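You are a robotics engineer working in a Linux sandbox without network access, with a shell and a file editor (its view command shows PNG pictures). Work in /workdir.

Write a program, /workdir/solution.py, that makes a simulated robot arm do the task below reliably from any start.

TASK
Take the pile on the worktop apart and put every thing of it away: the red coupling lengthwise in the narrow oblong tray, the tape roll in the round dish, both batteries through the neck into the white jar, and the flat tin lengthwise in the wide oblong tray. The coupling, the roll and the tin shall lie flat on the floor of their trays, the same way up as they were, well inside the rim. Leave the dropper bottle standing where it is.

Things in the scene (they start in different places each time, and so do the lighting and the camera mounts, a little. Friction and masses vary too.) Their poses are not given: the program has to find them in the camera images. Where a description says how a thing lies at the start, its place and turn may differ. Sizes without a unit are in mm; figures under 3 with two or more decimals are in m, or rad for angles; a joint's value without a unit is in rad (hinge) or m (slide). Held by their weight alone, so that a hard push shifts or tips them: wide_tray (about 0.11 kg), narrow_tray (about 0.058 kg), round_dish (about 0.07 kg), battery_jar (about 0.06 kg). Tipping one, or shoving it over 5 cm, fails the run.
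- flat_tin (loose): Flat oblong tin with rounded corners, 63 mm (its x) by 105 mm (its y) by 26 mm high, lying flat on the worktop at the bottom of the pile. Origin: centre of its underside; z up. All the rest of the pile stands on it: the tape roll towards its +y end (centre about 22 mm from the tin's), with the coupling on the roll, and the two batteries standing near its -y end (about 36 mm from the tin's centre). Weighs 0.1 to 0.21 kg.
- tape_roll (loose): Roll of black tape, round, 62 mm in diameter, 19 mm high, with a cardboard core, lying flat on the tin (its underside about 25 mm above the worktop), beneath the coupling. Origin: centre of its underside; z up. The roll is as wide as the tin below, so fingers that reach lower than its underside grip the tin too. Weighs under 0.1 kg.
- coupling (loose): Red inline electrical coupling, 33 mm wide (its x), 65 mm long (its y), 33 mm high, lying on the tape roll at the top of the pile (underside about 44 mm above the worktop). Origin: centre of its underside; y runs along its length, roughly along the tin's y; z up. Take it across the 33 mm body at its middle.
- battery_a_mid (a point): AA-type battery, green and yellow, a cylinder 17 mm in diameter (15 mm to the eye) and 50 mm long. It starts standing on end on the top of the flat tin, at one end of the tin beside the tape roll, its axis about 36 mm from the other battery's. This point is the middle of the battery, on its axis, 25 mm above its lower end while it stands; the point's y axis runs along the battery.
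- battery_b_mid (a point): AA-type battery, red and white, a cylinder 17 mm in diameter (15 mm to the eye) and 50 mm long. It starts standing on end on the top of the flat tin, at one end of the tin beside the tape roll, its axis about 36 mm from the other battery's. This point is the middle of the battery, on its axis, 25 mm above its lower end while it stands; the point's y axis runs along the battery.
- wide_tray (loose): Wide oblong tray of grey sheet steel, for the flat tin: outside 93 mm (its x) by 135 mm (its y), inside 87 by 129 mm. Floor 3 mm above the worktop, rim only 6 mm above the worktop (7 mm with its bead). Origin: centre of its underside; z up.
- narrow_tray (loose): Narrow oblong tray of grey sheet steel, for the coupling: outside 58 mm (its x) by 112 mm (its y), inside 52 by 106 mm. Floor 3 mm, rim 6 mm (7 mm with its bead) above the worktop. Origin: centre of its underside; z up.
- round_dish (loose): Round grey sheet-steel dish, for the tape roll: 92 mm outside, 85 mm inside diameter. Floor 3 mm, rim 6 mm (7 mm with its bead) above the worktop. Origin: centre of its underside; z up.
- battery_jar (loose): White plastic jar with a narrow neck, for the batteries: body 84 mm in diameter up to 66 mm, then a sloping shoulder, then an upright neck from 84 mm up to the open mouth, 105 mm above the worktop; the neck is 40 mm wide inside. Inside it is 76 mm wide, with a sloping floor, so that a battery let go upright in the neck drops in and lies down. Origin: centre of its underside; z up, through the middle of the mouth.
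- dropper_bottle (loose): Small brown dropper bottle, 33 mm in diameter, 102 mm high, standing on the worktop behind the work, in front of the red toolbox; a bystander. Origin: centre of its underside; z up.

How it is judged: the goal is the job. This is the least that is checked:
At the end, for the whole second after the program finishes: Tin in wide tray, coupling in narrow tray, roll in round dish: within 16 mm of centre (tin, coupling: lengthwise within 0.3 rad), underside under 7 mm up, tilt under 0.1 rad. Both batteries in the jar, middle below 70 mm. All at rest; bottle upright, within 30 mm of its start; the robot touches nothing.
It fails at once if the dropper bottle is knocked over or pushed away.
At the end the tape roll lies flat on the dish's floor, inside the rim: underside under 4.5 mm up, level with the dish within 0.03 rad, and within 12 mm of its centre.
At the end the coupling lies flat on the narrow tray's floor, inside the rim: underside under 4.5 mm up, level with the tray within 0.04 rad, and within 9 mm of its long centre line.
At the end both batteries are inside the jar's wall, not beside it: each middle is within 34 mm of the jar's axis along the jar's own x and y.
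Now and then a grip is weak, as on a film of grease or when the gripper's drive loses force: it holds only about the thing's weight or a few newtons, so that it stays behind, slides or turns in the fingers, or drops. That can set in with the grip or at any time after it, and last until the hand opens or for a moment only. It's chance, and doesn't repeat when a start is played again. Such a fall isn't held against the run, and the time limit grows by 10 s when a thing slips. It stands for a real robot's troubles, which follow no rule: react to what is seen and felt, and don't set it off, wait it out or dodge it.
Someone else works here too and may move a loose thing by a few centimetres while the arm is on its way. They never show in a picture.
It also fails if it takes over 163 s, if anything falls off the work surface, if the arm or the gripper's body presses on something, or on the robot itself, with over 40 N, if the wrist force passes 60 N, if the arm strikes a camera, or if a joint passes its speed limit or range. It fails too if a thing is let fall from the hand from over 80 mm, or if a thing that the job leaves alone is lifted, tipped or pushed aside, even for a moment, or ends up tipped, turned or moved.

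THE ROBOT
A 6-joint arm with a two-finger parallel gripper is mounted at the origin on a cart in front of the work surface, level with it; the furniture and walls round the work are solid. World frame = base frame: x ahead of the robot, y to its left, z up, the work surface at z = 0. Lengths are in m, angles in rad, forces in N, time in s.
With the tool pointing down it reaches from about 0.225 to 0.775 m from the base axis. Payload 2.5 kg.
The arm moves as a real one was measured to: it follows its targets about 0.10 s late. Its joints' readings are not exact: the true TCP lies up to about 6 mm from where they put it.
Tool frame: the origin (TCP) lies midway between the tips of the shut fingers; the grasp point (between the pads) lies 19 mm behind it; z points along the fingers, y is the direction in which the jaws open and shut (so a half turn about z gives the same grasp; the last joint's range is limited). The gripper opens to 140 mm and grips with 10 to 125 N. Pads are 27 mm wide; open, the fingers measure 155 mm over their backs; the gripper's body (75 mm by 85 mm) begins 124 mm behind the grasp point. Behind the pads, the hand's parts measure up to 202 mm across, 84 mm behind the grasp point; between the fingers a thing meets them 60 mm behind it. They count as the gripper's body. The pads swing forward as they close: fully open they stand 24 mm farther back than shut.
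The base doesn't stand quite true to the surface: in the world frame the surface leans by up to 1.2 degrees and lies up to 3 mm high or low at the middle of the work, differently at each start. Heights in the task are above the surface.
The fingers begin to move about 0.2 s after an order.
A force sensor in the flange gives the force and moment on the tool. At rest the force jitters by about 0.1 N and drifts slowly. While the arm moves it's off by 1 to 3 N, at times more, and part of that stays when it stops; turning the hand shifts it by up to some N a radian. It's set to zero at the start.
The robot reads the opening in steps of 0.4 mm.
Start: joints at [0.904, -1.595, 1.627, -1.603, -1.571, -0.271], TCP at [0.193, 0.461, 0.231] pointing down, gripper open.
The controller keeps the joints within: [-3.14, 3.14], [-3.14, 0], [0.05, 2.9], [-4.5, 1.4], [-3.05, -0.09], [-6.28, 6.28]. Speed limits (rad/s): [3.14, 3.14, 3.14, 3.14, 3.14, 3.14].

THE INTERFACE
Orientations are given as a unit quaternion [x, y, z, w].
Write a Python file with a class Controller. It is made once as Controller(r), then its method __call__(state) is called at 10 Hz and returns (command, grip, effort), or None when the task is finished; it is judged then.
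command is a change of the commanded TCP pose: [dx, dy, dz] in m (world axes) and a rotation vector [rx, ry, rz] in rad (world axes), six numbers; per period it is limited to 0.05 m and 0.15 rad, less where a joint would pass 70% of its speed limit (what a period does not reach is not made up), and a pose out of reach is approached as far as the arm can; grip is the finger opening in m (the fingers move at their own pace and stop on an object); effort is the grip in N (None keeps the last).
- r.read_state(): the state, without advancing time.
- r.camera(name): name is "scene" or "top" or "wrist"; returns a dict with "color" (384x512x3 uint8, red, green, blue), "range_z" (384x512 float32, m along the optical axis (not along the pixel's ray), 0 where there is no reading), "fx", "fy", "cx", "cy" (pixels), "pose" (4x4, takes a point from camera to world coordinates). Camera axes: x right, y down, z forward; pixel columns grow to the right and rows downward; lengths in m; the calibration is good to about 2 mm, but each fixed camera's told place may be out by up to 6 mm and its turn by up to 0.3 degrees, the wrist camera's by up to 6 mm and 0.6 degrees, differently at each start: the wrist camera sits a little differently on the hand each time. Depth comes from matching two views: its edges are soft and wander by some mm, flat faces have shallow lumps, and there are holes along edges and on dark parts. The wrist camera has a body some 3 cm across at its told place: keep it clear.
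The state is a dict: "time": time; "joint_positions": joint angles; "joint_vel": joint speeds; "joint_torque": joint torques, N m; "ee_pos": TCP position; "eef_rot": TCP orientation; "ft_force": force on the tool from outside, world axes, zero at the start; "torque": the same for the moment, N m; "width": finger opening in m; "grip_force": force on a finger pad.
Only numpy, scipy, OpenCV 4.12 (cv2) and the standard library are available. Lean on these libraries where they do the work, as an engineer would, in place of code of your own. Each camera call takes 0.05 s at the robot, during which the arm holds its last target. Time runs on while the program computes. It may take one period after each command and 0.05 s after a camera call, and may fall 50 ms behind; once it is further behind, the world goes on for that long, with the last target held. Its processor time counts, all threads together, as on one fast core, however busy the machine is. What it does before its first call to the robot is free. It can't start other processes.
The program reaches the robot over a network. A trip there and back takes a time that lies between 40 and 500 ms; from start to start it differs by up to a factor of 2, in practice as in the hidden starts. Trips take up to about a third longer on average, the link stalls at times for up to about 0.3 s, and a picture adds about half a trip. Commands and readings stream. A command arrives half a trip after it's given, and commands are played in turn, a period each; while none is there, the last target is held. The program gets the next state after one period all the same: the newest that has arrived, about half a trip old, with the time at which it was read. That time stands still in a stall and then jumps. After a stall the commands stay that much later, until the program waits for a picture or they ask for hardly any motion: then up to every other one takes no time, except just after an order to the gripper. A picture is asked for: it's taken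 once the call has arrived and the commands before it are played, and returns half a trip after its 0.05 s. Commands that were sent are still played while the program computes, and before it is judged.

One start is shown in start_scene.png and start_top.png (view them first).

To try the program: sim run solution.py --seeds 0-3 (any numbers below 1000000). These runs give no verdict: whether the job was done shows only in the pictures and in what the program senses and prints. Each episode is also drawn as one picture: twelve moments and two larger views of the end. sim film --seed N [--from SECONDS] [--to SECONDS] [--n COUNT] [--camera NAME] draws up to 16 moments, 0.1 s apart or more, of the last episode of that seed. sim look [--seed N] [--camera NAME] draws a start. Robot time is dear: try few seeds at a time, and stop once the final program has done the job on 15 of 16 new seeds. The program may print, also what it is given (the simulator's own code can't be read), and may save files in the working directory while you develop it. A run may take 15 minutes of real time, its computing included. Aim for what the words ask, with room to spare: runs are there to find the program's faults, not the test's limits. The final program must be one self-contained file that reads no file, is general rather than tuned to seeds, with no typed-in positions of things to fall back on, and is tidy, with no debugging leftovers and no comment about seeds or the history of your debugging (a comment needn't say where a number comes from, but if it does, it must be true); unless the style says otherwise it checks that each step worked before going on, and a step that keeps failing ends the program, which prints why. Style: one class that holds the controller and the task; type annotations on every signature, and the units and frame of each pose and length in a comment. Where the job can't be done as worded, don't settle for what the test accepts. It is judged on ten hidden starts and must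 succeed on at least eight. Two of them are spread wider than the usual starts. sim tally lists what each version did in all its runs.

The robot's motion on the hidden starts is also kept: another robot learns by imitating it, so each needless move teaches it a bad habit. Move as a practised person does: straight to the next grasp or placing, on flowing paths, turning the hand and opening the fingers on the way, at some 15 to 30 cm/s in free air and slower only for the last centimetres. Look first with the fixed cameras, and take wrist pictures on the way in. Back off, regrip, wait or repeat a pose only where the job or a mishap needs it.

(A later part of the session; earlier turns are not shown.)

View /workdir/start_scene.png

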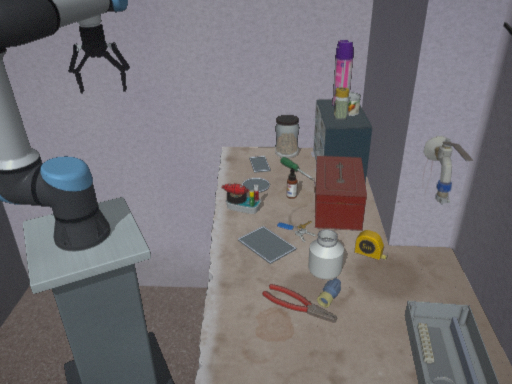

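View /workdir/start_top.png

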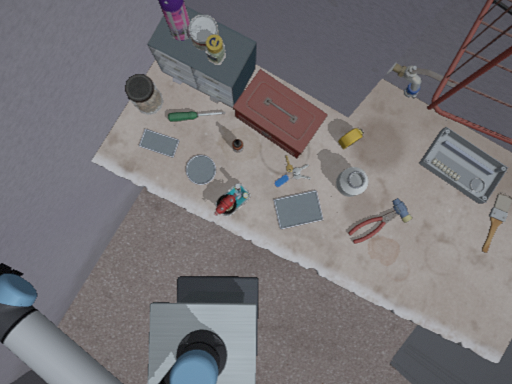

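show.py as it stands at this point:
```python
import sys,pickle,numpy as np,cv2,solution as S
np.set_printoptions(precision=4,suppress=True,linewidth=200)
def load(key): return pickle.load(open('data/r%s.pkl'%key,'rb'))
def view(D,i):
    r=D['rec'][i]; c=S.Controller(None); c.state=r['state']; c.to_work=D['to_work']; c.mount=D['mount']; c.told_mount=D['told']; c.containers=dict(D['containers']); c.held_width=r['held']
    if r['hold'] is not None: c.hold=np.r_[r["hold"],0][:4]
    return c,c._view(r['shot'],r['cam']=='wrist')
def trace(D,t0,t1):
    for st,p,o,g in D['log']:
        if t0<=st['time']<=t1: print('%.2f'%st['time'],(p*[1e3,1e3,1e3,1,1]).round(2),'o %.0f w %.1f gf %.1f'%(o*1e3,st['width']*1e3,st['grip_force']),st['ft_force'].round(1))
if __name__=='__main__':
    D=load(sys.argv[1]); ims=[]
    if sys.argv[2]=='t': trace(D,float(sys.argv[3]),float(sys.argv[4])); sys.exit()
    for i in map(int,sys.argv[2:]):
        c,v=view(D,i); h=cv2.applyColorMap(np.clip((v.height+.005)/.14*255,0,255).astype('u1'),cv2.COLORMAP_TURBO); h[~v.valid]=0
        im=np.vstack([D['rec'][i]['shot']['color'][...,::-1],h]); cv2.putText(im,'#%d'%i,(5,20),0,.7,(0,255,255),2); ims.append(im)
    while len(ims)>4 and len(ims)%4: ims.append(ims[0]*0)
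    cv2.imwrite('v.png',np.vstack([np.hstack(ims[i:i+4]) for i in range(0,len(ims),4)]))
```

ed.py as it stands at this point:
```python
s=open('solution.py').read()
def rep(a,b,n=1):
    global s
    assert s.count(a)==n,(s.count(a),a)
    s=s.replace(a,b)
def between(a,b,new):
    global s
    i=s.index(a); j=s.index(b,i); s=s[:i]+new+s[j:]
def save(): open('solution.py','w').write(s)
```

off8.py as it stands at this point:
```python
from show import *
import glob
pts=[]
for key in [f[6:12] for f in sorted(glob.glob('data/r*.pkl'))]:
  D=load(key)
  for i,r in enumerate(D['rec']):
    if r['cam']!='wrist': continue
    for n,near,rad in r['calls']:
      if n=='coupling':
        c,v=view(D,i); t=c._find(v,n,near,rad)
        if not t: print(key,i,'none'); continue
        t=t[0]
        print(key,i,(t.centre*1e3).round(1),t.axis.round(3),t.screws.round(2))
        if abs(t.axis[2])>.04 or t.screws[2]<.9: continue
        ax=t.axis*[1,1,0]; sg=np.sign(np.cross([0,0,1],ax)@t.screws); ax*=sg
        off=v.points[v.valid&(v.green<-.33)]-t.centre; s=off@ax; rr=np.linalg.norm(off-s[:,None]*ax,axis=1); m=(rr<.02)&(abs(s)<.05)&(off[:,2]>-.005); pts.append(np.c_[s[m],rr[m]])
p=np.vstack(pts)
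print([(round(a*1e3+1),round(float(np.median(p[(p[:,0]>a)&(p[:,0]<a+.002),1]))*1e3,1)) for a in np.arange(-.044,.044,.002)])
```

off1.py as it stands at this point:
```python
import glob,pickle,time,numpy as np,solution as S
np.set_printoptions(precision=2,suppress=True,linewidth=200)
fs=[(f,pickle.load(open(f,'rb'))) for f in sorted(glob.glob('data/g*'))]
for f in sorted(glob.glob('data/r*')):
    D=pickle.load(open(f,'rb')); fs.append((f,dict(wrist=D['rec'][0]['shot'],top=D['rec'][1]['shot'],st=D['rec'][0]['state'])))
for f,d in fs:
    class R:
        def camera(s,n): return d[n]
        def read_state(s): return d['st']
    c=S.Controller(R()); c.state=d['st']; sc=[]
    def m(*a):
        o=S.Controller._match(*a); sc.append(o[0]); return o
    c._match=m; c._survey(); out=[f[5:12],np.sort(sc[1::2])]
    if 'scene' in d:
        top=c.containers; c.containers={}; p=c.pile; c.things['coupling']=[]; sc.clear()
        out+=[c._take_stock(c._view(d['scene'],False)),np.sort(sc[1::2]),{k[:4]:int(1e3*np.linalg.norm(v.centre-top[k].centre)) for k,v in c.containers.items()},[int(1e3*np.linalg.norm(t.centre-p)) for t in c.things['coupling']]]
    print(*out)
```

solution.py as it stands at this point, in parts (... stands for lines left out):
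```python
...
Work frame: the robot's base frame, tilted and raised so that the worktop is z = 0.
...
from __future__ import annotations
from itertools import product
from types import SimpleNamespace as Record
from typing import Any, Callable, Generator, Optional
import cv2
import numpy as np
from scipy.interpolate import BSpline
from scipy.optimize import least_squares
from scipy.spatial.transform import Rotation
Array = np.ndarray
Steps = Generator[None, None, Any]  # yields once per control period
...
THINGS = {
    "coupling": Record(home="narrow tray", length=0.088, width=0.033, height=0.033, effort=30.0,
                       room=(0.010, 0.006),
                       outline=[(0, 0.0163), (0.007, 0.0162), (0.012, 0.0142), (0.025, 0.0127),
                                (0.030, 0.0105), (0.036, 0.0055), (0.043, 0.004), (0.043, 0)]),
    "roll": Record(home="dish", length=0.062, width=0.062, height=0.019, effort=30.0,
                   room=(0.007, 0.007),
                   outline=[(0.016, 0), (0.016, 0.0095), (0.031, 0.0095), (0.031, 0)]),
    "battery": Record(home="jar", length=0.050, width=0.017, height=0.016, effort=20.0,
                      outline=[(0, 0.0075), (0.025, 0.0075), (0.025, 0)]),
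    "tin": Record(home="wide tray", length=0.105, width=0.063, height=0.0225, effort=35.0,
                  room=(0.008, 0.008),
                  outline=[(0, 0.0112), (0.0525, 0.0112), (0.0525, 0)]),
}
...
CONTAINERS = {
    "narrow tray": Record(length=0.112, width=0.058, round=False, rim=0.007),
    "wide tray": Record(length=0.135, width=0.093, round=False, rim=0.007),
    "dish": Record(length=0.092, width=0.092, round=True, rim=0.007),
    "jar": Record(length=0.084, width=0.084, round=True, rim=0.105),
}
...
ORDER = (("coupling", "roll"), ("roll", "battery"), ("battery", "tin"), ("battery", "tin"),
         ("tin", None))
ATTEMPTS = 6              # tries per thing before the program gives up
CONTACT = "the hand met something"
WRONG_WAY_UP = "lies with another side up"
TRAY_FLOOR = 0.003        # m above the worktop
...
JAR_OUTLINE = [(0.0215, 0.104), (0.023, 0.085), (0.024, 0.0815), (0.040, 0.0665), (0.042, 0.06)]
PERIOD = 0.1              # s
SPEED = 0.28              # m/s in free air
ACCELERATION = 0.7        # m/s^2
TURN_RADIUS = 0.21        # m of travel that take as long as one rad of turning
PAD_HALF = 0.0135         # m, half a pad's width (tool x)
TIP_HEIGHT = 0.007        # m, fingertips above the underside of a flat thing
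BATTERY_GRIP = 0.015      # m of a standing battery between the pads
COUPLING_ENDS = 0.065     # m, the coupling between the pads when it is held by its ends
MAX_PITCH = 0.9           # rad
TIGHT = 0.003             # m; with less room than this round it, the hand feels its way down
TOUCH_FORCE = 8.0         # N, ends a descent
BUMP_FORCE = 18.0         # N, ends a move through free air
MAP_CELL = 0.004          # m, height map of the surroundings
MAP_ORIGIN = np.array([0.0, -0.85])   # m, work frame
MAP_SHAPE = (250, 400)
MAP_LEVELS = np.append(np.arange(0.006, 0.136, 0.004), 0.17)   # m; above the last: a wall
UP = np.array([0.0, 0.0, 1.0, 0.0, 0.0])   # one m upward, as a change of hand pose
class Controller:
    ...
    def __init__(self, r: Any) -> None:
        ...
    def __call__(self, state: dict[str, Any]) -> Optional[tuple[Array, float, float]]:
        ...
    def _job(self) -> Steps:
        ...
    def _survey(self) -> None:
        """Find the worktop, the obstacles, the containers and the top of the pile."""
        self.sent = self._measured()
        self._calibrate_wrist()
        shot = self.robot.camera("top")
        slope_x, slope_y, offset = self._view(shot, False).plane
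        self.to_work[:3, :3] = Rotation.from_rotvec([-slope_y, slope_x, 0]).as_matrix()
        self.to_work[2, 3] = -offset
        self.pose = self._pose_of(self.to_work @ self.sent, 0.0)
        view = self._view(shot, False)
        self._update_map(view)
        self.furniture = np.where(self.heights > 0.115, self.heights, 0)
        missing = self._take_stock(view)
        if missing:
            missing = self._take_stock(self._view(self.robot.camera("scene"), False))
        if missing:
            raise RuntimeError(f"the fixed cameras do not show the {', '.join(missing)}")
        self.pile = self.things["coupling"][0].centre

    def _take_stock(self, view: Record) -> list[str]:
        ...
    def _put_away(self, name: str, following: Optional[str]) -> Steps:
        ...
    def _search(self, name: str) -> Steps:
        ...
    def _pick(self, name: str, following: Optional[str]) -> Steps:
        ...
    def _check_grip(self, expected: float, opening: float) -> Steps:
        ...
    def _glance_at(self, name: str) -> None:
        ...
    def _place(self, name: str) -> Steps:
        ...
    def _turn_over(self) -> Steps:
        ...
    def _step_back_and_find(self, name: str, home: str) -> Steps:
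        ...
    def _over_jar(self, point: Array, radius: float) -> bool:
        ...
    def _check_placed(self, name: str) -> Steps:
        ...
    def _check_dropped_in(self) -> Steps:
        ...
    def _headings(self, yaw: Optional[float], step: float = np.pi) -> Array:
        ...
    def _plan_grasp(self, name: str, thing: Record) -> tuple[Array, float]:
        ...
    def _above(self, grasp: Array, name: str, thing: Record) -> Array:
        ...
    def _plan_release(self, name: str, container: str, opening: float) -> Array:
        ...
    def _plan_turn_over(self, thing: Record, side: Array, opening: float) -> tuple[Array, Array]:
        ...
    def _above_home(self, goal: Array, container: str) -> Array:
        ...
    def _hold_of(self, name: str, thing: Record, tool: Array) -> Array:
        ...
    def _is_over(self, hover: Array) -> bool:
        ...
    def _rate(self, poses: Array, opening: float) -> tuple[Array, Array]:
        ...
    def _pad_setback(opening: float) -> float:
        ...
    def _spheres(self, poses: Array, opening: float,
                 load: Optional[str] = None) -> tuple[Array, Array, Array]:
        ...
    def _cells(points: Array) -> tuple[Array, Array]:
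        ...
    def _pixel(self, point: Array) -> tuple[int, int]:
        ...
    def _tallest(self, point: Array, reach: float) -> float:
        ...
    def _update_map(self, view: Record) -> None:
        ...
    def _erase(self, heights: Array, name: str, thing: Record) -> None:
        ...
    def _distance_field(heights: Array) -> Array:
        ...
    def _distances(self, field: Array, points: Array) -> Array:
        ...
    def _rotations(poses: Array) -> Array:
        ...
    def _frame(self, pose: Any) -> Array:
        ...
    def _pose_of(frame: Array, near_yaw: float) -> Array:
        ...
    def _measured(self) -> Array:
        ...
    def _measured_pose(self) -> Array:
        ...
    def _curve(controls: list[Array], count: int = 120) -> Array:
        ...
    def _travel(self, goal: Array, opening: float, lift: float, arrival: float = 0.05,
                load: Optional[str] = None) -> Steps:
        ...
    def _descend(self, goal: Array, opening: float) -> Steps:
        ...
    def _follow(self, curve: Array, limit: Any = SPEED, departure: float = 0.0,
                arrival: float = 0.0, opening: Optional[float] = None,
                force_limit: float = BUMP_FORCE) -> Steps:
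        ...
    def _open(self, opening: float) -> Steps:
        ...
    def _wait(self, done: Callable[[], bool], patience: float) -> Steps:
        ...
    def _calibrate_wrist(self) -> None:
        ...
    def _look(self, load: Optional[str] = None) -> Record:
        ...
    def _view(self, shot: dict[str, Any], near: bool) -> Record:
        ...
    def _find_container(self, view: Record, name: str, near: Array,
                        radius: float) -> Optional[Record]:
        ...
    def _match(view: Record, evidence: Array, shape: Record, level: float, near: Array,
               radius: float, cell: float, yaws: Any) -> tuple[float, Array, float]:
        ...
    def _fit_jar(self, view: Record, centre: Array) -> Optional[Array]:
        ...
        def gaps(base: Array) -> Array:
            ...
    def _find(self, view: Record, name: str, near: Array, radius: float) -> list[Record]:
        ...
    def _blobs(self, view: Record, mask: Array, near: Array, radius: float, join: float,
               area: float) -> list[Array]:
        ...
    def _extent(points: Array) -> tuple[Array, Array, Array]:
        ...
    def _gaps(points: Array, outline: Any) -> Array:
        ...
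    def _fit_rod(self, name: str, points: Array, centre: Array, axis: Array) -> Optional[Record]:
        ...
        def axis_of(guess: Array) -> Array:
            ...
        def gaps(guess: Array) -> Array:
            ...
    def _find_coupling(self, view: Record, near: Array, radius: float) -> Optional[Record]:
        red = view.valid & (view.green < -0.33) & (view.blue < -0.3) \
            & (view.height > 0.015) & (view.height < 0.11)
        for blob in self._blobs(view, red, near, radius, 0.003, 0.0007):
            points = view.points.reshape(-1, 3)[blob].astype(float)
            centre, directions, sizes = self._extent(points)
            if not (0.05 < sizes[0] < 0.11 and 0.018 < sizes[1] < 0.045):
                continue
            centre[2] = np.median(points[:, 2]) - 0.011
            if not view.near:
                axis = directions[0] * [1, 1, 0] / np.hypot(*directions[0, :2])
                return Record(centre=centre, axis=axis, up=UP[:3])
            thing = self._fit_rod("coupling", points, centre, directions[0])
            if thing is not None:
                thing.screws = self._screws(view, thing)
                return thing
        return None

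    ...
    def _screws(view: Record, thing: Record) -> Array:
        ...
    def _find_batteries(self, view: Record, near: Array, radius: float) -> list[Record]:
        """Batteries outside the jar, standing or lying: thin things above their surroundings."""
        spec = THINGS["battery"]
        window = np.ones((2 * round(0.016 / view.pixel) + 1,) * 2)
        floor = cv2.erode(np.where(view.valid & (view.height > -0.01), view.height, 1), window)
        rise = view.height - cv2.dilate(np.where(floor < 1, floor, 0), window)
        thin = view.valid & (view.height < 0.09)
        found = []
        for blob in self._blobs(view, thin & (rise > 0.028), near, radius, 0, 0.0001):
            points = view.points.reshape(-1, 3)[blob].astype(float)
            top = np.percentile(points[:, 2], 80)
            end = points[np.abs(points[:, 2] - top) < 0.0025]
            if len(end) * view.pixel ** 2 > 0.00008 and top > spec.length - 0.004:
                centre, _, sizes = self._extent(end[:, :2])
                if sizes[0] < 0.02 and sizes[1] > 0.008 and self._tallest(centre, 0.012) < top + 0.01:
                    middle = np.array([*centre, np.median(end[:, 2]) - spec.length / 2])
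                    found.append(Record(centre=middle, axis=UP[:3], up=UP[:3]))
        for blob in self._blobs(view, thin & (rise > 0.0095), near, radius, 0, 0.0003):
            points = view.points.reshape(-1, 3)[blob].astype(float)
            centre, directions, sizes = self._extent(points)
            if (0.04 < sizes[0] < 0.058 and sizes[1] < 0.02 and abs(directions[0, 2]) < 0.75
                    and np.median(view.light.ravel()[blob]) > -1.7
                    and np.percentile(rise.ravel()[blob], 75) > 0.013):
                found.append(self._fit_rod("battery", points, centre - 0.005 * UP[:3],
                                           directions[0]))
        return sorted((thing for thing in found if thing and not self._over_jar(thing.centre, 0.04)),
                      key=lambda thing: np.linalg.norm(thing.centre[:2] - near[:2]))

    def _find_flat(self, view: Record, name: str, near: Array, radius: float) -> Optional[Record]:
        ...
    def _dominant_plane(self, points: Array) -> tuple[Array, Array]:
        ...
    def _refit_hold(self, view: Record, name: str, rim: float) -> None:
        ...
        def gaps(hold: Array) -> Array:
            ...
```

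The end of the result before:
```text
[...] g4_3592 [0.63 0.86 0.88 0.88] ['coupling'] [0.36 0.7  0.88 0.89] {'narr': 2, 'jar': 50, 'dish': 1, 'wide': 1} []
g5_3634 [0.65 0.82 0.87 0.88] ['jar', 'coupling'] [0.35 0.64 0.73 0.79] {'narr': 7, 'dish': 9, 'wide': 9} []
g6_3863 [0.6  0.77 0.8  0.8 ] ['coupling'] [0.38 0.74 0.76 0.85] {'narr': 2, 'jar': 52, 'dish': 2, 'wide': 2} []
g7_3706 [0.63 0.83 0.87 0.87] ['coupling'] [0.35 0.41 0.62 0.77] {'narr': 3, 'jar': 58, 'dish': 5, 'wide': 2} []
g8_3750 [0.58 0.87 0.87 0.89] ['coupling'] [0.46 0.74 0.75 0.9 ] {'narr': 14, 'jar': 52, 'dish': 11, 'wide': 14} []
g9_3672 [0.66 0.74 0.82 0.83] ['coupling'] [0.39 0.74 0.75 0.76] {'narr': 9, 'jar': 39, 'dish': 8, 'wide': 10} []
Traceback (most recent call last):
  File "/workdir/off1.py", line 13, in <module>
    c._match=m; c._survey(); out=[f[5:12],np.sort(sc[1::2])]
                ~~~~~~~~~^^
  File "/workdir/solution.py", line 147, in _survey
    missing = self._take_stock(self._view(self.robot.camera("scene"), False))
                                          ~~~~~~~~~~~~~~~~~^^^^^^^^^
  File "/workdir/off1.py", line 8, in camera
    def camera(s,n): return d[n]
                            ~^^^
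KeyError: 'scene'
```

```bash
cd /workdir; python3 - <<'E'
s=open('off1.py').read()
s=s.replace("def camera(s,n): return d[n]","def camera(s,n): return d[n if n in d else 'top']").replace("    c._match=m; c._survey(); out","    c._match=m\n    try: c._survey()\n    except RuntimeError as e: print(e)\n    out")
open('off1.py','w').write(s)
E
python3 off1.py | tail -n +13
```

```text
the fixed cameras do not show the coupling
r330107 [0.63 0.88 0.93 0.93]
r344961 [0.63 0.73 0.74 0.75]
r345858 [0.64 0.87 0.87 0.87]
r349025 [0.6  0.84 0.9  0.91]
r356065 [0.64 0.74 0.75 0.77]
r357332 [0.64 0.73 0.8  0.82]
r359231 [0.67 0.83 0.85 0.85]
r360443 [0.59 0.72 0.75 0.77]
r363465 [0.65 0.82 0.87 0.88]
r367226 [0.7  0.74 0.82 0.83]
r370642 [0.64 0.83 0.87 0.87]
r373338 [0.65 0.87 0.88 0.88]
r375016 [0.59 0.87 0.87 0.89]
r386397 [0.63 0.77 0.8  0.81]
r390340 [0.62 0.83 0.86 0.89]
r398432 [0.59 0.76 0.8  0.83]
r400329 [0.56 0.7  0.85 0.87]
```

```bash
cd /workdir; cat > off9.py <<'E'
from show import *
import glob
ims=[]
for key in [f[6:12] for f in sorted(glob.glob('data/r*.pkl'))]:
    D=load(key); c,v=view(D,1); c._update_map(v); c.furniture=np.where(c.heights>.115,c.heights,0)
    red=v.valid&(v.green<-.33)&(v.blue<-.3)&(v.height>.015)&(v.height<.11)
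    o=[]
    for b in c._blobs(v,red,np.array([.5,0,0]),.7,.003,.0002):
        p=v.points.reshape(-1,3)[b].astype(float); e=c._extent(p); o.append((len(b),(e[2]*1e3).astype(int).tolist(),int(np.median(p[:,2])*1e3),round(float(np.median(v.green.ravel()[b])),2)))
    print(key,o)
    if key=='330107':
        im=D['rec'][1]['shot']['color'][...,::-1]; m=np.dstack([v.valid*100,red*255,(v.green<-.25)*255]).astype('u1')
        cv2.imwrite('v.png',np.hstack([cv2.resize(x[60:280,110:410],None,fx=3,fy=3,interpolation=0) for x in(im,m)]))
E
python3 off9.py
```

View /workdir/v.png

```text
330107 [(207, [76, 46, 30], 65, -0.73), (30, [31, 24, 13], 61, -0.44)]
344961 [(206, [75, 40, 32], 66, -0.74)]
345858 [(201, [81, 34, 31], 67, -0.73)]
349025 [(211, [77, 41, 35], 68, -0.74)]
356065 [(210, [72, 39, 31], 69, -0.73)]
357332 [(170, [67, 28, 32], 66, -0.54)]
359231 [(193, [77, 35, 30], 68, -0.76), (23, [24, 18, 10], 60, -0.45)]
360443 [(24, [52, 23, 8], 57, -0.44), (206, [68, 35, 36], 68, -0.74)]
363465 [(194, [74, 33, 34], 69, -0.73)]
367226 [(26, [24, 21, 11], 60, -0.43), (197, [77, 44, 30], 68, -0.75)]
370642 [(207, [77, 39, 34], 68, -0.78)]
373338 [(182, [65, 29, 27], 71, -0.57)]
375016 [(199, [78, 40, 32], 68, -0.73), (22, [31, 18, 9], 56, -0.47)]
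386397 [(177, [73, 28, 29], 72, -0.53)]
390340 [(181, [64, 39, 22], 69, -0.58)]
398432 [(193, [75, 29, 25], 69, -0.56)]
400329 [(205, [81, 35, 30], 69, -0.74), (25, [29, 18, 10], 58, -0.45)]
```

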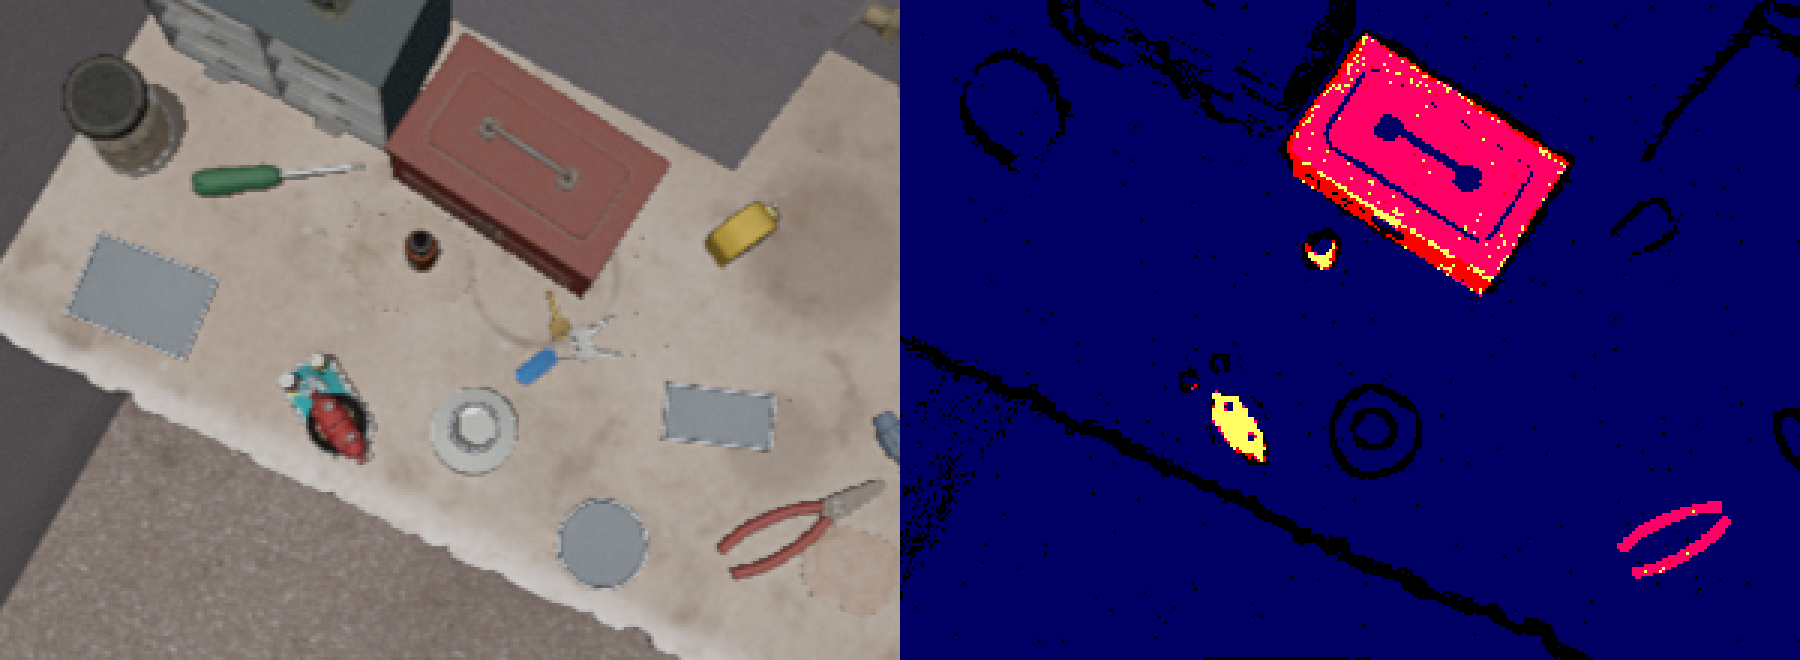

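```bash
cd /workdir; python3 - <<'E'
from ed import *
rep("(view.green < -0.33) & (view.blue < -0.3)","(view.green < -0.3) & (view.blue < -0.27)")
between("            centre, directions, sizes = self._extent(points)\n            if not (0.05","            if thing is not None:\n                thing.screws","""            middle, directions, sizes = self._extent(points[:, :2])
            if not (0.045 < sizes[0] < 0.11 and 0.016 < sizes[1] < 0.05):
                continue
            centre = np.array([*middle, np.median(points[:, 2]) - 0.011])
            if not view.near:
                return Record(centre=centre, axis=np.array([*directions[0], 0.0]), up=UP[:3])
            thing = self._fit_rod("coupling", points, centre, self._extent(points)[1][0])
""")
rep("""        if missing:
            missing = self._take_stock(self._view(self.robot.camera("scene"), False))
""","""        for camera in ("top", "scene"):
            if missing:
                missing = self._take_stock(self._view(self.robot.camera(camera), False))
""")
save()
E
python3 off1.py | cut -c1-90 | grep -c "do not show"; python3 off8.py | grep -c none; awk 'length>100{print FILENAME": "FNR": "length}' solution.py; sed -n 1,560p solution.py
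```

```text
0
0
solution.py: 160: 103
solution.py: 211: 101
solution.py: 352: 102
solution.py: 612: 103
solution.py: 877: 116
solution.py: 932: 101
solution.py: 980: 102
solution.py: 1080: 102
solution.py: 1091: 101
"""Take the pile apart and put the coupling, the tape roll, both batteries and the tin away.

Units: m, rad, s and N throughout.
Work frame: the robot's base frame, tilted and raised so that the worktop is z = 0.
Tool frame: origin at the TCP, z along the fingers, y the direction in which the jaws move.
Hand pose: [x, y, z, yaw, pitch] of the TCP in the work frame. Yaw is the heading of the tool's
    x axis (the camera's side), pitch lifts that axis; at pitch 0 the fingers point straight down.
Thing: .centre (m) and unit vectors .axis (along its length) and .up, in the work frame.
Container: .centre (m, of its underside) and .yaw (rad, of its length), in the work frame.
Hold: [x, z, slope, lean] of a thing in the tool frame: its centre (m), the angle (rad) by which
    its length is lifted from the tool's x axis, and its tilt (rad) from one pad to the other.
"""
from __future__ import annotations

from itertools import product
from types import SimpleNamespace as Record
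from typing import Any, Callable, Generator, Optional

import cv2
import numpy as np
from scipy.interpolate import BSpline
from scipy.optimize import least_squares
from scipy.spatial.transform import Rotation

Array = np.ndarray
Steps = Generator[None, None, Any]  # yields once per control period

# Sizes in m as the cameras see them, effort in N. outline: a quarter of the lengthwise section,
# as (along, across) from the centre, in m. room: allowed offset (along, across) in its tray, in m.
THINGS = {
    "coupling": Record(home="narrow tray", length=0.088, width=0.033, height=0.033, effort=30.0,
                       room=(0.010, 0.006),
                       outline=[(0, 0.0163), (0.007, 0.0162), (0.012, 0.0142), (0.025, 0.0127),
                                (0.030, 0.0105), (0.036, 0.0055), (0.043, 0.004), (0.043, 0)]),
    "roll": Record(home="dish", length=0.062, width=0.062, height=0.019, effort=30.0,
                   room=(0.007, 0.007),
                   outline=[(0.016, 0), (0.016, 0.0095), (0.031, 0.0095), (0.031, 0)]),
    "battery": Record(home="jar", length=0.050, width=0.017, height=0.016, effort=20.0,
                      outline=[(0, 0.0075), (0.025, 0.0075), (0.025, 0)]),
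    "tin": Record(home="wide tray", length=0.105, width=0.063, height=0.0225, effort=35.0,
                  room=(0.008, 0.008),
                  outline=[(0, 0.0112), (0.0525, 0.0112), (0.0525, 0)]),
}
# Outside sizes and the rim's height above the worktop, in m.
CONTAINERS = {
    "narrow tray": Record(length=0.112, width=0.058, round=False, rim=0.007),
    "wide tray": Record(length=0.135, width=0.093, round=False, rim=0.007),
    "dish": Record(length=0.092, width=0.092, round=True, rim=0.007),
    "jar": Record(length=0.084, width=0.084, round=True, rim=0.105),
}
# Each thing to put away, and the one to look out for while taking it.
ORDER = (("coupling", "roll"), ("roll", "battery"), ("battery", "tin"), ("battery", "tin"),
         ("tin", None))
ATTEMPTS = 6              # tries per thing before the program gives up
CONTACT = "the hand met something"
WRONG_WAY_UP = "lies with another side up"
TRAY_FLOOR = 0.003        # m above the worktop
# The jar's lip, neck and shoulder as (radius, height), in m.
JAR_OUTLINE = [(0.0215, 0.104), (0.023, 0.085), (0.024, 0.0815), (0.040, 0.0665), (0.042, 0.06)]

PERIOD = 0.1              # s
SPEED = 0.28              # m/s in free air
ACCELERATION = 0.7        # m/s^2
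TURN_RADIUS = 0.21        # m of travel that take as long as one rad of turning
PAD_HALF = 0.0135         # m, half a pad's width (tool x)
TIP_HEIGHT = 0.007        # m, fingertips above the underside of a flat thing
BATTERY_GRIP = 0.015      # m of a standing battery between the pads
COUPLING_ENDS = 0.065     # m, the coupling between the pads when it is held by its ends
MAX_PITCH = 0.9           # rad
TIGHT = 0.003             # m; with less room than this round it, the hand feels its way down
TOUCH_FORCE = 8.0         # N, ends a descent
BUMP_FORCE = 18.0         # N, ends a move through free air

MAP_CELL = 0.004          # m, height map of the surroundings
MAP_ORIGIN = np.array([0.0, -0.85])   # m, work frame
MAP_SHAPE = (250, 400)
MAP_LEVELS = np.append(np.arange(0.006, 0.136, 0.004), 0.17)   # m; above the last: a wall
UP = np.array([0.0, 0.0, 1.0, 0.0, 0.0])   # one m upward, as a change of hand pose


class Controller:
    """Looks, picks, carries, places and checks, one thing after the other."""

    def __init__(self, r: Any) -> None:
        cv2.setNumThreads(1)
        self.robot = r
        self.state: dict[str, Any] = {}
        self.to_work = np.eye(4)      # world frame -> work frame
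        self.ground = 0.0             # m, work-frame z of the worktop as the wrist camera sees it
        self.told_mount = np.eye(4)   # wrist camera frame -> tool frame, as the robot tells it
        self.mount = np.eye(4)        # the same, corrected by the sight of the fingertips
        self.pose = np.zeros(5)       # commanded hand pose, z counted from self.ground
        self.sent = np.eye(4)         # commanded tool frame -> world frame
        self.opening = 0.14           # m, commanded
        self.effort = 30.0            # N
        self.held_width = 0.0         # m, opening with a thing in the hand; 0 with none
        self.hold = np.zeros(4)       # of the thing in the hand
        self.missing_at: Optional[Array] = None   # m, work frame: where a thing went missing
        self.heights = np.zeros(MAP_SHAPE, np.float32)     # m above the worktop
        self.furniture = np.zeros(MAP_SHAPE, np.float32)   # the tall, fixed part of that map
        self.field = self._distance_field(self.heights)    # round the pose last planned
        self.obstructed: list[Array] = []   # hand poses on the way to which it met something
        self.things: dict[str, list[Record]] = {name: [] for name in THINGS}   # as last seen
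        self.containers: dict[str, Record] = {}
        self.pile = np.zeros(3)       # m, work frame: top of the pile at the start
        self.rng = np.random.default_rng(0)
        self.steps = self._job()

    def __call__(self, state: dict[str, Any]) -> Optional[tuple[Array, float, float]]:
        self.state = state
        try:
            next(self.steps)
        except StopIteration:
            return None
        except RuntimeError as reason:
            print(f"Stopped: {reason}")
            return None
        goal = np.linalg.inv(self.to_work) @ self._frame(self.pose + self.ground * UP)
        turn = Rotation.from_matrix(goal[:3, :3] @ self.sent[:3, :3].T).as_rotvec()
        command = np.concatenate([goal[:3, 3] - self.sent[:3, 3], turn])
        self.sent = goal
        return command, self.opening, self.effort

    # ------------------------------------------------------------------ the task

    def _job(self) -> Steps:
        self._survey()
        for name, following in ORDER:
            yield from self._put_away(name, following)
        yield from self._follow(self._curve([self.pose, self.pose + 0.07 * UP]))
        print("Everything is put away.")

    def _survey(self) -> None:
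        """Find the worktop, the obstacles, the containers and the top of the pile."""
        self.sent = self._measured()
        self._calibrate_wrist()
        shot = self.robot.camera("top")
        slope_x, slope_y, offset = self._view(shot, False).plane
        self.to_work[:3, :3] = Rotation.from_rotvec([-slope_y, slope_x, 0]).as_matrix()
        self.to_work[2, 3] = -offset
        self.pose = self._pose_of(self.to_work @ self.sent, 0.0)
        view = self._view(shot, False)
        self._update_map(view)
        self.furniture = np.where(self.heights > 0.115, self.heights, 0)
        missing = self._take_stock(view)
        for camera in ("top", "scene"):
            if missing:
                missing = self._take_stock(self._view(self.robot.camera(camera), False))
        if missing:
            raise RuntimeError(f"the fixed cameras do not show the {', '.join(missing)}")
        self.pile = self.things["coupling"][0].centre

    def _take_stock(self, view: Record) -> list[str]:
        """Look for the containers and the coupling within reach. Returns those still missing."""
        ahead, reach = np.array([0.5, 0.0, 0.0]), 0.7   # m, work frame: covers the arm's range
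        for name in CONTAINERS.keys() - self.containers.keys():
            seen = self._find_container(view, name, ahead, reach)
            if seen:
                self.containers[name] = seen
        self.things["coupling"] = self.things["coupling"] or self._find(view, "coupling", ahead, reach)
        return [name for name in CONTAINERS if name not in self.containers] \
            + ([] if self.things["coupling"] else ["coupling"])

    def _put_away(self, name: str, following: Optional[str]) -> Steps:
        """Bring one thing home, starting afresh from wherever a mishap leaves it."""
        trouble = ""
        self.missing_at = None if self.things[name] else self.pile
        for _ in range(ATTEMPTS):
            if self.missing_at is not None and not (yield from self._search(name)):
                if name == "battery" and self._over_jar(self.missing_at, 0.03):
                    print("The battery fell at the jar's mouth and lies nowhere outside it.")
                    return
                raise RuntimeError(f"the {name} is nowhere to be seen")
            self.missing_at = None
            trouble = yield from self._pick(name, following)
            if not trouble:
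                trouble = yield from self._place(name)
            for _ in range(3):
                if trouble == WRONG_WAY_UP:
                    print(f"{self.state['time']:.1f} s, {name}: {trouble}, turning it over")
                    trouble = yield from self._turn_over()
            if not trouble:
                return
            print(f"{self.state['time']:.1f} s, {name}: {trouble}")
        raise RuntimeError(f"the {name} is not put away after {ATTEMPTS} tries ({trouble})")

    def _search(self, name: str) -> Steps:
        """Look for a missing thing, close by and then along the worktop. Returns whether found."""
        yield from self._open(max(0.06, THINGS[name].width + 0.024))
        spots = [self.missing_at, self.pile] + [home.centre for home in self.containers.values()]
        spots.sort(key=lambda spot: np.linalg.norm(spot[:2] - self.missing_at[:2]))
        for spot in [None] + spots:
            if spot is not None:
                goals = np.array([[*spot[:2], 0.19, yaw, 0.0] for yaw in self._headings(None)])
                self.field = self._distance_field(self.heights)
                best = np.argmin(self._rate(goals, self.opening)[0])
                if (yield from self._travel(goals[best], self.opening, lift=0.03, arrival=0.0)):
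                    raise RuntimeError(f"the hand met something while it looked for the {name}")
            for thing in self._find(self._look(), name, self.missing_at, 1.0):
                if all(np.linalg.norm(thing.centre - other.centre) > 0.01
                       for other in self.things[name]):
                    self.things[name].insert(0, thing)
                    return True
        return False

    def _pick(self, name: str, following: Optional[str]) -> Steps:
        """Take a thing. Returns what went wrong, or an empty string."""
        self.things[name].sort(key=lambda thing: abs(thing.axis[2]) < 0.9)   # standing ones first
        spec, thing = THINGS[name], self.things[name].pop(0)
        grasp, opening = self._plan_grasp(name, thing)
        lift = 0.04 if self.pose[2] < 0.15 else 0.0   # m, to get clear of what is beside the fingers
        blocked = yield from self._travel(self._above(grasp, name, thing), opening, lift)
        for _ in range(4):
            if blocked:
                raise RuntimeError(f"the hand met something on its way to the {name}")
            view = self._look()
            seen = self._find(view, name, thing.centre, 0.09)
            if not seen:
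                self.missing_at = thing.centre
                return "not seen where it was expected"
            thing = seen[0]
            self.things[name] = seen[1:] or self.things[name]
            grasp, opening = self._plan_grasp(name, thing)
            self.opening, hover = opening, self._above(grasp, name, thing)
            if self._is_over(hover):
                break
            blocked = yield from self._travel(hover, opening, lift=0.0)
        else:
            self.things[name].insert(0, thing)
            return "it does not keep still"
        if (yield from self._descend(grasp, opening)):
            self.obstructed.append(grasp)
            yield from self._follow(self._curve([self.pose, hover]), force_limit=np.inf)
            self.things[name].insert(0, thing)
            return "the fingers met something on the way down"

        self.opening, self.effort = 0.0, spec.effort
        yield
        self._erase(self.heights, name, thing)
        self._glance_at(spec.home)
        if following:
            seen = self._find(view, following, self.pile, 0.15)
            self.things[following] = seen or self.things[following]
        self.hold = self._hold_of(name, thing, self._frame(self.pose))
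        trouble = yield from self._check_grip(spec.width, opening)
        if trouble:
            self.things[name].insert(0, thing)
        return trouble

    def _check_grip(self, expected: float, opening: float) -> Steps:
        """Wait for the fingers to close on the expected width (m); if they do not, go back to
        the opening (m). Returns what went wrong, or an empty string."""
        yield from self._wait(lambda: self.state["grip_force"] > 0.6 * self.effort
                              or self.state["width"] < expected - 0.01, 1.2)
        width, force = self.state["width"], self.state["grip_force"]
        if -0.01 < width - expected < 0.005 and force > 0.6 * self.effort:
            self.held_width = width
            return ""
        yield from self._open(opening)
        return f"poor grip ({1000 * width:.0f} mm, {force:.0f} N)"

    def _glance_at(self, name: str) -> None:
        """While the fingers close, see from above whether a container has been moved."""
        known = self.containers[name]
        if known.seen_close:
            return
        shot = self.robot.camera("top")
        self.state = self.robot.read_state()
        seen = self._find_container(self._view(shot, False), name, known.centre, 0.06)
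        if seen and np.linalg.norm(seen.centre - known.centre) > 0.008:
            self.containers[name] = seen

    def _place(self, name: str) -> Steps:
        """Carry the held thing home, let go and check. Returns what went wrong, if anything."""
        home, release = THINGS[name].home, THINGS[name].width + 0.012   # m, opening
< truncated lines 287-317 >
...imeError(f"the hand met something while it carried the {name}")
        if trouble and not (home == "jar" and self._over_jar(self.missing_at, 0.01)
                            and self.missing_at[2] < goal[2] + 0.02):   # else it was in the neck
            return trouble

        self.missing_at = None
        yield from self._open(release)
        if home != THINGS[name].home:
            self.missing_at = self.containers[home].centre
            return "set down in the open, to be taken by one end"
        return (yield from self._check_dropped_in() if home == "jar" else self._check_placed(name))

    def _turn_over(self) -> Steps:
        """Roll the coupling a quarter turn in its tray, so that its screws come towards the top:
        take it by the ends with the hand leaning over their side, and swing the hand across.
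        Returns what is wrong afterwards, or an empty string."""
        opening = THINGS["coupling"].length + 0.016
        thing = self.things["coupling"].pop()
        side = thing.screws
        for look in range(4):
            grasp, release = self._plan_turn_over(thing, side, opening)
            hover = grasp + 0.04 * UP
            if look and self._is_over(hover):
                break
            if (yield from self._travel(hover, opening, lift=0.0 if look else 0.03)):
                raise RuntimeError("the hand met something on its way to the coupling")
            seen = self._find(self._look(), "coupling", thing.centre, 0.09)
            if not seen:
                self.missing_at = thing.centre
                return "not seen where it was expected"
            thing = seen[0]
            if thing.screws.any():
                side = thing.screws
            elif not side.any():   # not on the side just looked at, so opposite or beneath
                side = self._frame(grasp)[:3, 2]
        trouble = yield from self._descend(grasp, opening)
        if not trouble:
            self.opening = 0.0
            trouble = yield from self._check_grip(COUPLING_ENDS, opening)
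        if trouble:
            self.things["coupling"] = [thing]
            return trouble
        trouble = yield from self._follow(
            self._curve([grasp, grasp + 0.03 * UP, release + 0.03 * UP, release + 0.015 * UP]))
        trouble = trouble or (yield from self._descend(release, opening))
        yield from self._open(opening)
        return trouble if self.missing_at is not None else (yield from self._check_placed("coupling"))

    def _step_back_and_find(self, name: str, home: str) -> Steps:
        """The load hides its container: look past it from further back, then come back over."""
        back = -0.05 * np.array([np.cos(self.pose[3]), np.sin(self.pose[3]), -0.6, 0, 0])
        trouble = yield from self._travel(self.pose + back, self.held_width, 0.0, 0.0, name)
        if not trouble:
            seen = self._find_container(self._look(name), home, self.containers[home].centre, 0.1)
            self.containers[home] = seen or self.containers[home]
        return trouble

    def _over_jar(self, point: Array, radius: float) -> bool:
        """Whether a work-frame point lies within a radius (m) of the jar's axis."""
        return bool(np.linalg.norm(point[:2] - self.containers["jar"].centre[:2]) < radius)

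    def _check_placed(self, name: str) -> Steps:
        """See how the thing came to lie. Returns what is wrong, or an empty string."""
        spec = THINGS[name]
        home = self.containers[spec.home]
        view = self._look()
        seen = self._find(view, name, home.centre, 0.08)
        if not seen:
            yield from self._follow(self._curve([self.pose, self.pose + 0.05 * UP]))
            view = self._look()
            seen = self._find(view, name, home.centre, 0.08)
        if not seen:
            self.missing_at = home.centre
            return f"not seen in the {spec.home}"
        thing = seen[0]
        home = self._find_container(view, spec.home, home.centre, 0.015) or home
        self.containers[spec.home] = home
        to_tray = Rotation.from_euler("z", -home.yaw)
        offset = np.abs(to_tray.apply(thing.centre - home.centre)[:2])
        askew = 0.0 if name == "roll" else abs(to_tray.apply(thing.axis)[1])
        tilt = np.arccos(min(1.0, thing.up[2]))
        raised = thing.centre[2] - spec.height / 2 - TRAY_FLOOR
        self.things[name] = [thing]
        if np.all(offset < spec.room) and askew < 0.1 and tilt < 0.06 and raised < 0.004:
            return WRONG_WAY_UP if name == "coupling" and thing.screws[2] < 0.75 else ""
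        return (f"lies badly ({1000 * offset.max():.0f} mm off, {askew:.2f} rad askew, "
                f"{tilt:.2f} rad tilt, {1000 * raised:.0f} mm up)")

    def _check_dropped_in(self) -> Steps:
        """See that the battery has left the jar's mouth. Returns an empty string if so."""
        for _ in range(3):
            yield
            view = self._look()
            high = view.points[view.valid & (view.height > CONTAINERS["jar"].rim - 0.01)]
            away = np.linalg.norm(high[:, :2] - self.containers["jar"].centre[:2], axis=1)
            if (away < 0.014).sum() < 100:
                return ""
        raise RuntimeError("a battery is stuck in the jar's mouth")

    # ------------------------------------------------------------------ choosing hand poses

    def _headings(self, yaw: Optional[float], step: float = np.pi) -> Array:
        """Hand yaws (rad) near the present one: yaw plus any steps, or all round for None."""
        if yaw is None:
            return self.pose[3] + np.arange(-12, 12) * np.pi / 12
        nearest = yaw + step * np.round((self.pose[3] - yaw) / step)
        return nearest + step * np.array([0, -1, 1])

    def _plan_grasp(self, name: str, thing: Record) -> tuple[Array, float]:
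        """The hand pose and opening (m) for a grasp that is clear of the neighbours."""
        spec = THINGS[name]
        standing = name == "battery" and abs(thing.axis[2]) > 0.9
        any_way = standing or (name == "roll" and thing.up[2] > 0.99)
        # Leaning the hand (rad) is the way out when a tall neighbour leaves no room above.
        leans = {"coupling": (0, -0.4, 0.4, -0.7, 0.7), "tin": (0, -0.4, 0.4), "roll": (0,),
                 "battery": (0,) if standing else (0, -0.2, -MAX_PITCH)}[name]
        yaws = self._headings(None if any_way else np.arctan2(thing.axis[1], thing.axis[0]))
        poses, lean_costs = [], []
        for yaw, lean in product(yaws, leans):
            along = thing.axis * np.sign(thing.axis[:2] @ [np.cos(yaw), np.sin(yaw)])
            slope = 0.0 if any_way or abs(along[2]) < 0.15 else np.arcsin(along[2])
            # A lying battery is taken leaning over one end: a quarter turn then stands it upright.
            pitch = slope + lean + (MAX_PITCH if name == "battery" and not standing else 0)
            pitch = np.clip(pitch, -MAX_PITCH, MAX_PITCH)
            sideways, _, fingers = self._frame([0, 0, 0, yaw, pitch])[:3, :3].T
            underside = thing.centre[2] - spec.height / 2
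            if standing:
                tips, lowest = thing.centre + (spec.length / 2 - BATTERY_GRIP) * UP[:3], 0.0
            elif name == "battery":
                tips = thing.centre - 0.015 * along - 0.006 * UP[:3] + PAD_HALF * sideways
                lowest = 0.0025
            else:
                tips = thing.centre + (spec.height / 2 - TIP_HEIGHT) * fingers
                lowest = max(0.009, underside + 0.005)
            tips[2] = max(tips[2], lowest + PAD_HALF * abs(np.sin(pitch)))   # the pads' low corner
            poses.append([*(tips + self._pad_setback(spec.width) * fingers), yaw, pitch])
            lean_costs.append(3 * abs(lean) + 20 * abs(lean) ** 3)
        poses = np.array(poses)
        heights = self.heights.copy()
        self._erase(heights, name, thing)
        self.field = self._distance_field(heights)
        openings = spec.width + np.array([0.024, 0.015, 0.009])
        costs = np.array([self._rate(poses, opening)[0] for opening in openings])
        costs = costs + lean_costs + [[0], [0.5], [2]]
        which, best = np.unravel_index(np.argmin(costs), costs.shape)
        return poses[best], float(openings[which])

    def _above(self, grasp: Array, name: str, thing: Record) -> Array:
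        """The hand pose from which to look before a grasp: just clear of what stands around."""
        around = min(self._tallest(grasp, 0.064), 0.078)   # m; nothing in the pile is taller
        top = max(thing.centre[2] + THINGS[name].height / 2, around, grasp[2] + 0.015)
        return np.array([*grasp[:2], top + 0.022, *grasp[3:]])

    def _plan_release(self, name: str, container: str, opening: float) -> Array:
        """The hand pose that sets the held thing in the middle of a container and leaves room
        for an opening (m)."""
        spec, home, shape = THINGS[name], self.containers[container], CONTAINERS[container]
        wanted = -np.pi / 2 if container == "jar" else 0.0   # rad, slope of the thing's length
        pitch = np.clip(wanted - self.hold[2], -MAX_PITCH, MAX_PITCH)
        slope = pitch + self.hold[2]
        drop = (spec.length * abs(np.sin(slope)) + spec.height * abs(np.cos(slope))
                + spec.width * abs(self.hold[3])) / 2
        centre = home.centre + (TRAY_FLOOR + 0.0007 + drop) * UP[:3]
        # The pads stay above the rim; for a battery that is what sets the height.
        lowest = shape.rim + 0.002 + PAD_HALF * abs(np.sin(pitch)) \
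            - self._pad_setback(self.held_width) * np.cos(pitch)
        poses = []
        for yaw in self._headings(None if shape.round or name == "battery" else home.yaw):
            tcp = centre - self._frame([0, 0, 0, yaw, pitch])[:3, [0, 2]] @ self.hold[:2]
            poses.append([*tcp[:2], max(tcp[2], lowest), yaw, pitch])
        poses = np.array(poses)
        heights = self.heights.copy()   # without the container itself
        cv2.circle(heights, self._pixel(home.centre), round(0.6 * shape.width / MAP_CELL), 0, -1)
        self.field = self._distance_field(heights)
        costs = self._rate(poses, opening)[0]
        if name == "battery" and container != "jar":   # it is to be taken again, leaning
            costs += self._rate(poses * [1, 1, 2, 1, 0] + [0, 0, 0, 0, MAX_PITCH], opening)[0]
        return poses[np.argmin(costs)]

    def _plan_turn_over(self, thing: Record, side: Array, opening: float) -> tuple[Array, Array]:
        """Hand poses a quarter turn apart about the coupling's length, the first leaning to the
        given side (a work-frame direction; if zero, so that the camera sees one of its flanks)."""
        pairs = []
        for yaw, pitch in product(self._headings(np.arctan2(thing.axis[0], -thing.axis[1])),
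                                  (-0.95, -0.785, -0.62, 0.62, 0.785, 0.95)):
            pair = np.array([[*thing.centre, yaw, pitch],
                             [*thing.centre, yaw, pitch - np.sign(pitch) * np.pi / 2]])
            fingers = self._rotations(pair)[:, :, 2]
            pair[:, 2] = max(thing.centre[2], 0.009 + PAD_HALF * np.sin(np.abs(pair[:, 4]).max()))
            pair[:, :3] += self._pad_setback(COUPLING_ENDS) * fingers
            if fingers[0, :2] @ side[:2] < 0 or (pitch < 0 and not side.any()):
                pairs.append(pair + [[0], [0.001]] * UP)
        pairs = np.array(pairs)
        heights = self.heights.copy()
        self._erase(heights, "coupling", thing)
        self.field = self._distance_field(heights)
        best = np.argmin(self._rate(pairs[:, 0], opening)[0] + self._rate(pairs[:, 1], opening)[0]
                         + np.abs(pairs[:, 0, 4] - self.pose[4]))
        return pairs[best, 0], pairs[best, 1]

    def _above_home(self, goal: Array, container: str) -> Array:
        """The hand pose from which to look before a release, with the load well over the rim."""
        if container != "jar":
            return goal + 0.045 * UP
        lower_end = self._frame(goal)[2, [0, 2]] @ self.hold[:2] - THINGS["battery"].length / 2
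        return np.array([*goal[:2], CONTAINERS["jar"].rim + 0.025 - lower_end, *goal[3:]])

    def _hold_of(self, name: str, thing: Record, tool: Array) -> Array:
        """The hold of a thing in a hand whose tool frame (4x4, to the work frame) is given."""
        centre = tool[:3, :3].T @ (thing.centre - tool[:3, 3])
        axis = tool[:3, :3].T @ thing.axis
        if abs(thing.axis[2]) < 0.15:
            slope = -np.arcsin(tool[2, 0])
        else:
            axis *= np.sign(axis[2] if abs(thing.axis[2]) > 0.9 else axis[0])
            slope = np.arctan2(-axis[2], axis[0])
        return np.array([centre[0], centre[2], 0.0 if name == "roll" else slope, 0.0])

    def _is_over(self, hover: Array) -> bool:
        """Whether the hand is near enough to a hover pose to blend the rest into its descent."""
        error = np.abs(hover - self.pose)
        return bool(np.hypot(*error[:2]) < 0.016 and error[3:].max() < 0.3)

    def _rate(self, poses: Array, opening: float) -> tuple[Array, Array]:
        """For each hand pose (n x 5) its cost (about s) in turning, winding up, crowding and
        reaching, and the room (m) that it leaves round the hand."""
        turn = np.abs(poses[:, 3] - self.pose[3])
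        winding = np.abs(poses[:, 3] - np.arctan2(poses[:, 1], poses[:, 0]))
        centres, radii, margins = self._spheres(poses, opening)
        gaps = self._distances(self.field, centres) - radii
        room = (gaps + 0.004 * (radii < 0.005)).min(1)   # the pads work within a cell of things
        stretch = np.linalg.norm(centres[:, -1] - [0, 0, 0.1625], axis=1)   # m, shoulder to wrist
        cost = (0.6 * turn + 0.6 * (turn > 0.1) + 0.1 * winding + 5 * np.maximum(0, winding - 4.5)
                + 3 * (np.maximum(0, 1 - gaps / margins) ** 3).sum(1)
                + 2000 * np.maximum(0, TIGHT - room)
                + 500 * np.maximum(0, stretch - 0.78) + 100 * np.maximum(0, 0.28 - stretch))
        for pose in self.obstructed:
            cost += 30 * (np.abs(poses - pose) < [0.015, 0.015, 0.015, 0.3, 0.1]).all(1)
        return cost, room

    # ------------------------------------------------------------------ clearance

    @staticmethod
    def _pad_setback(opening: float) -> float:
        """How far (m) the fingertips stand behind the TCP at an opening (m)."""
        return 0.1 * (0.9988 - np.sqrt(1 - (opening / 0.2 - 0.049) ** 2))

    def _spheres(self, poses: Array, opening: float,
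                 load: Optional[str] = None) -> tuple[Array, Array, Array]:
        """Spheres that fill load, hand and wrist: centres (n x k x 3, work frame), radii and
        wanted margins (k), all in m. The last sphere is the forearm's end."""
        half, tip = opening / 2, -self._pad_setback(opening)
        balls = []   # x, y, z in the tool frame, radius, margin
        if load:
            spec = THINGS[load]
```

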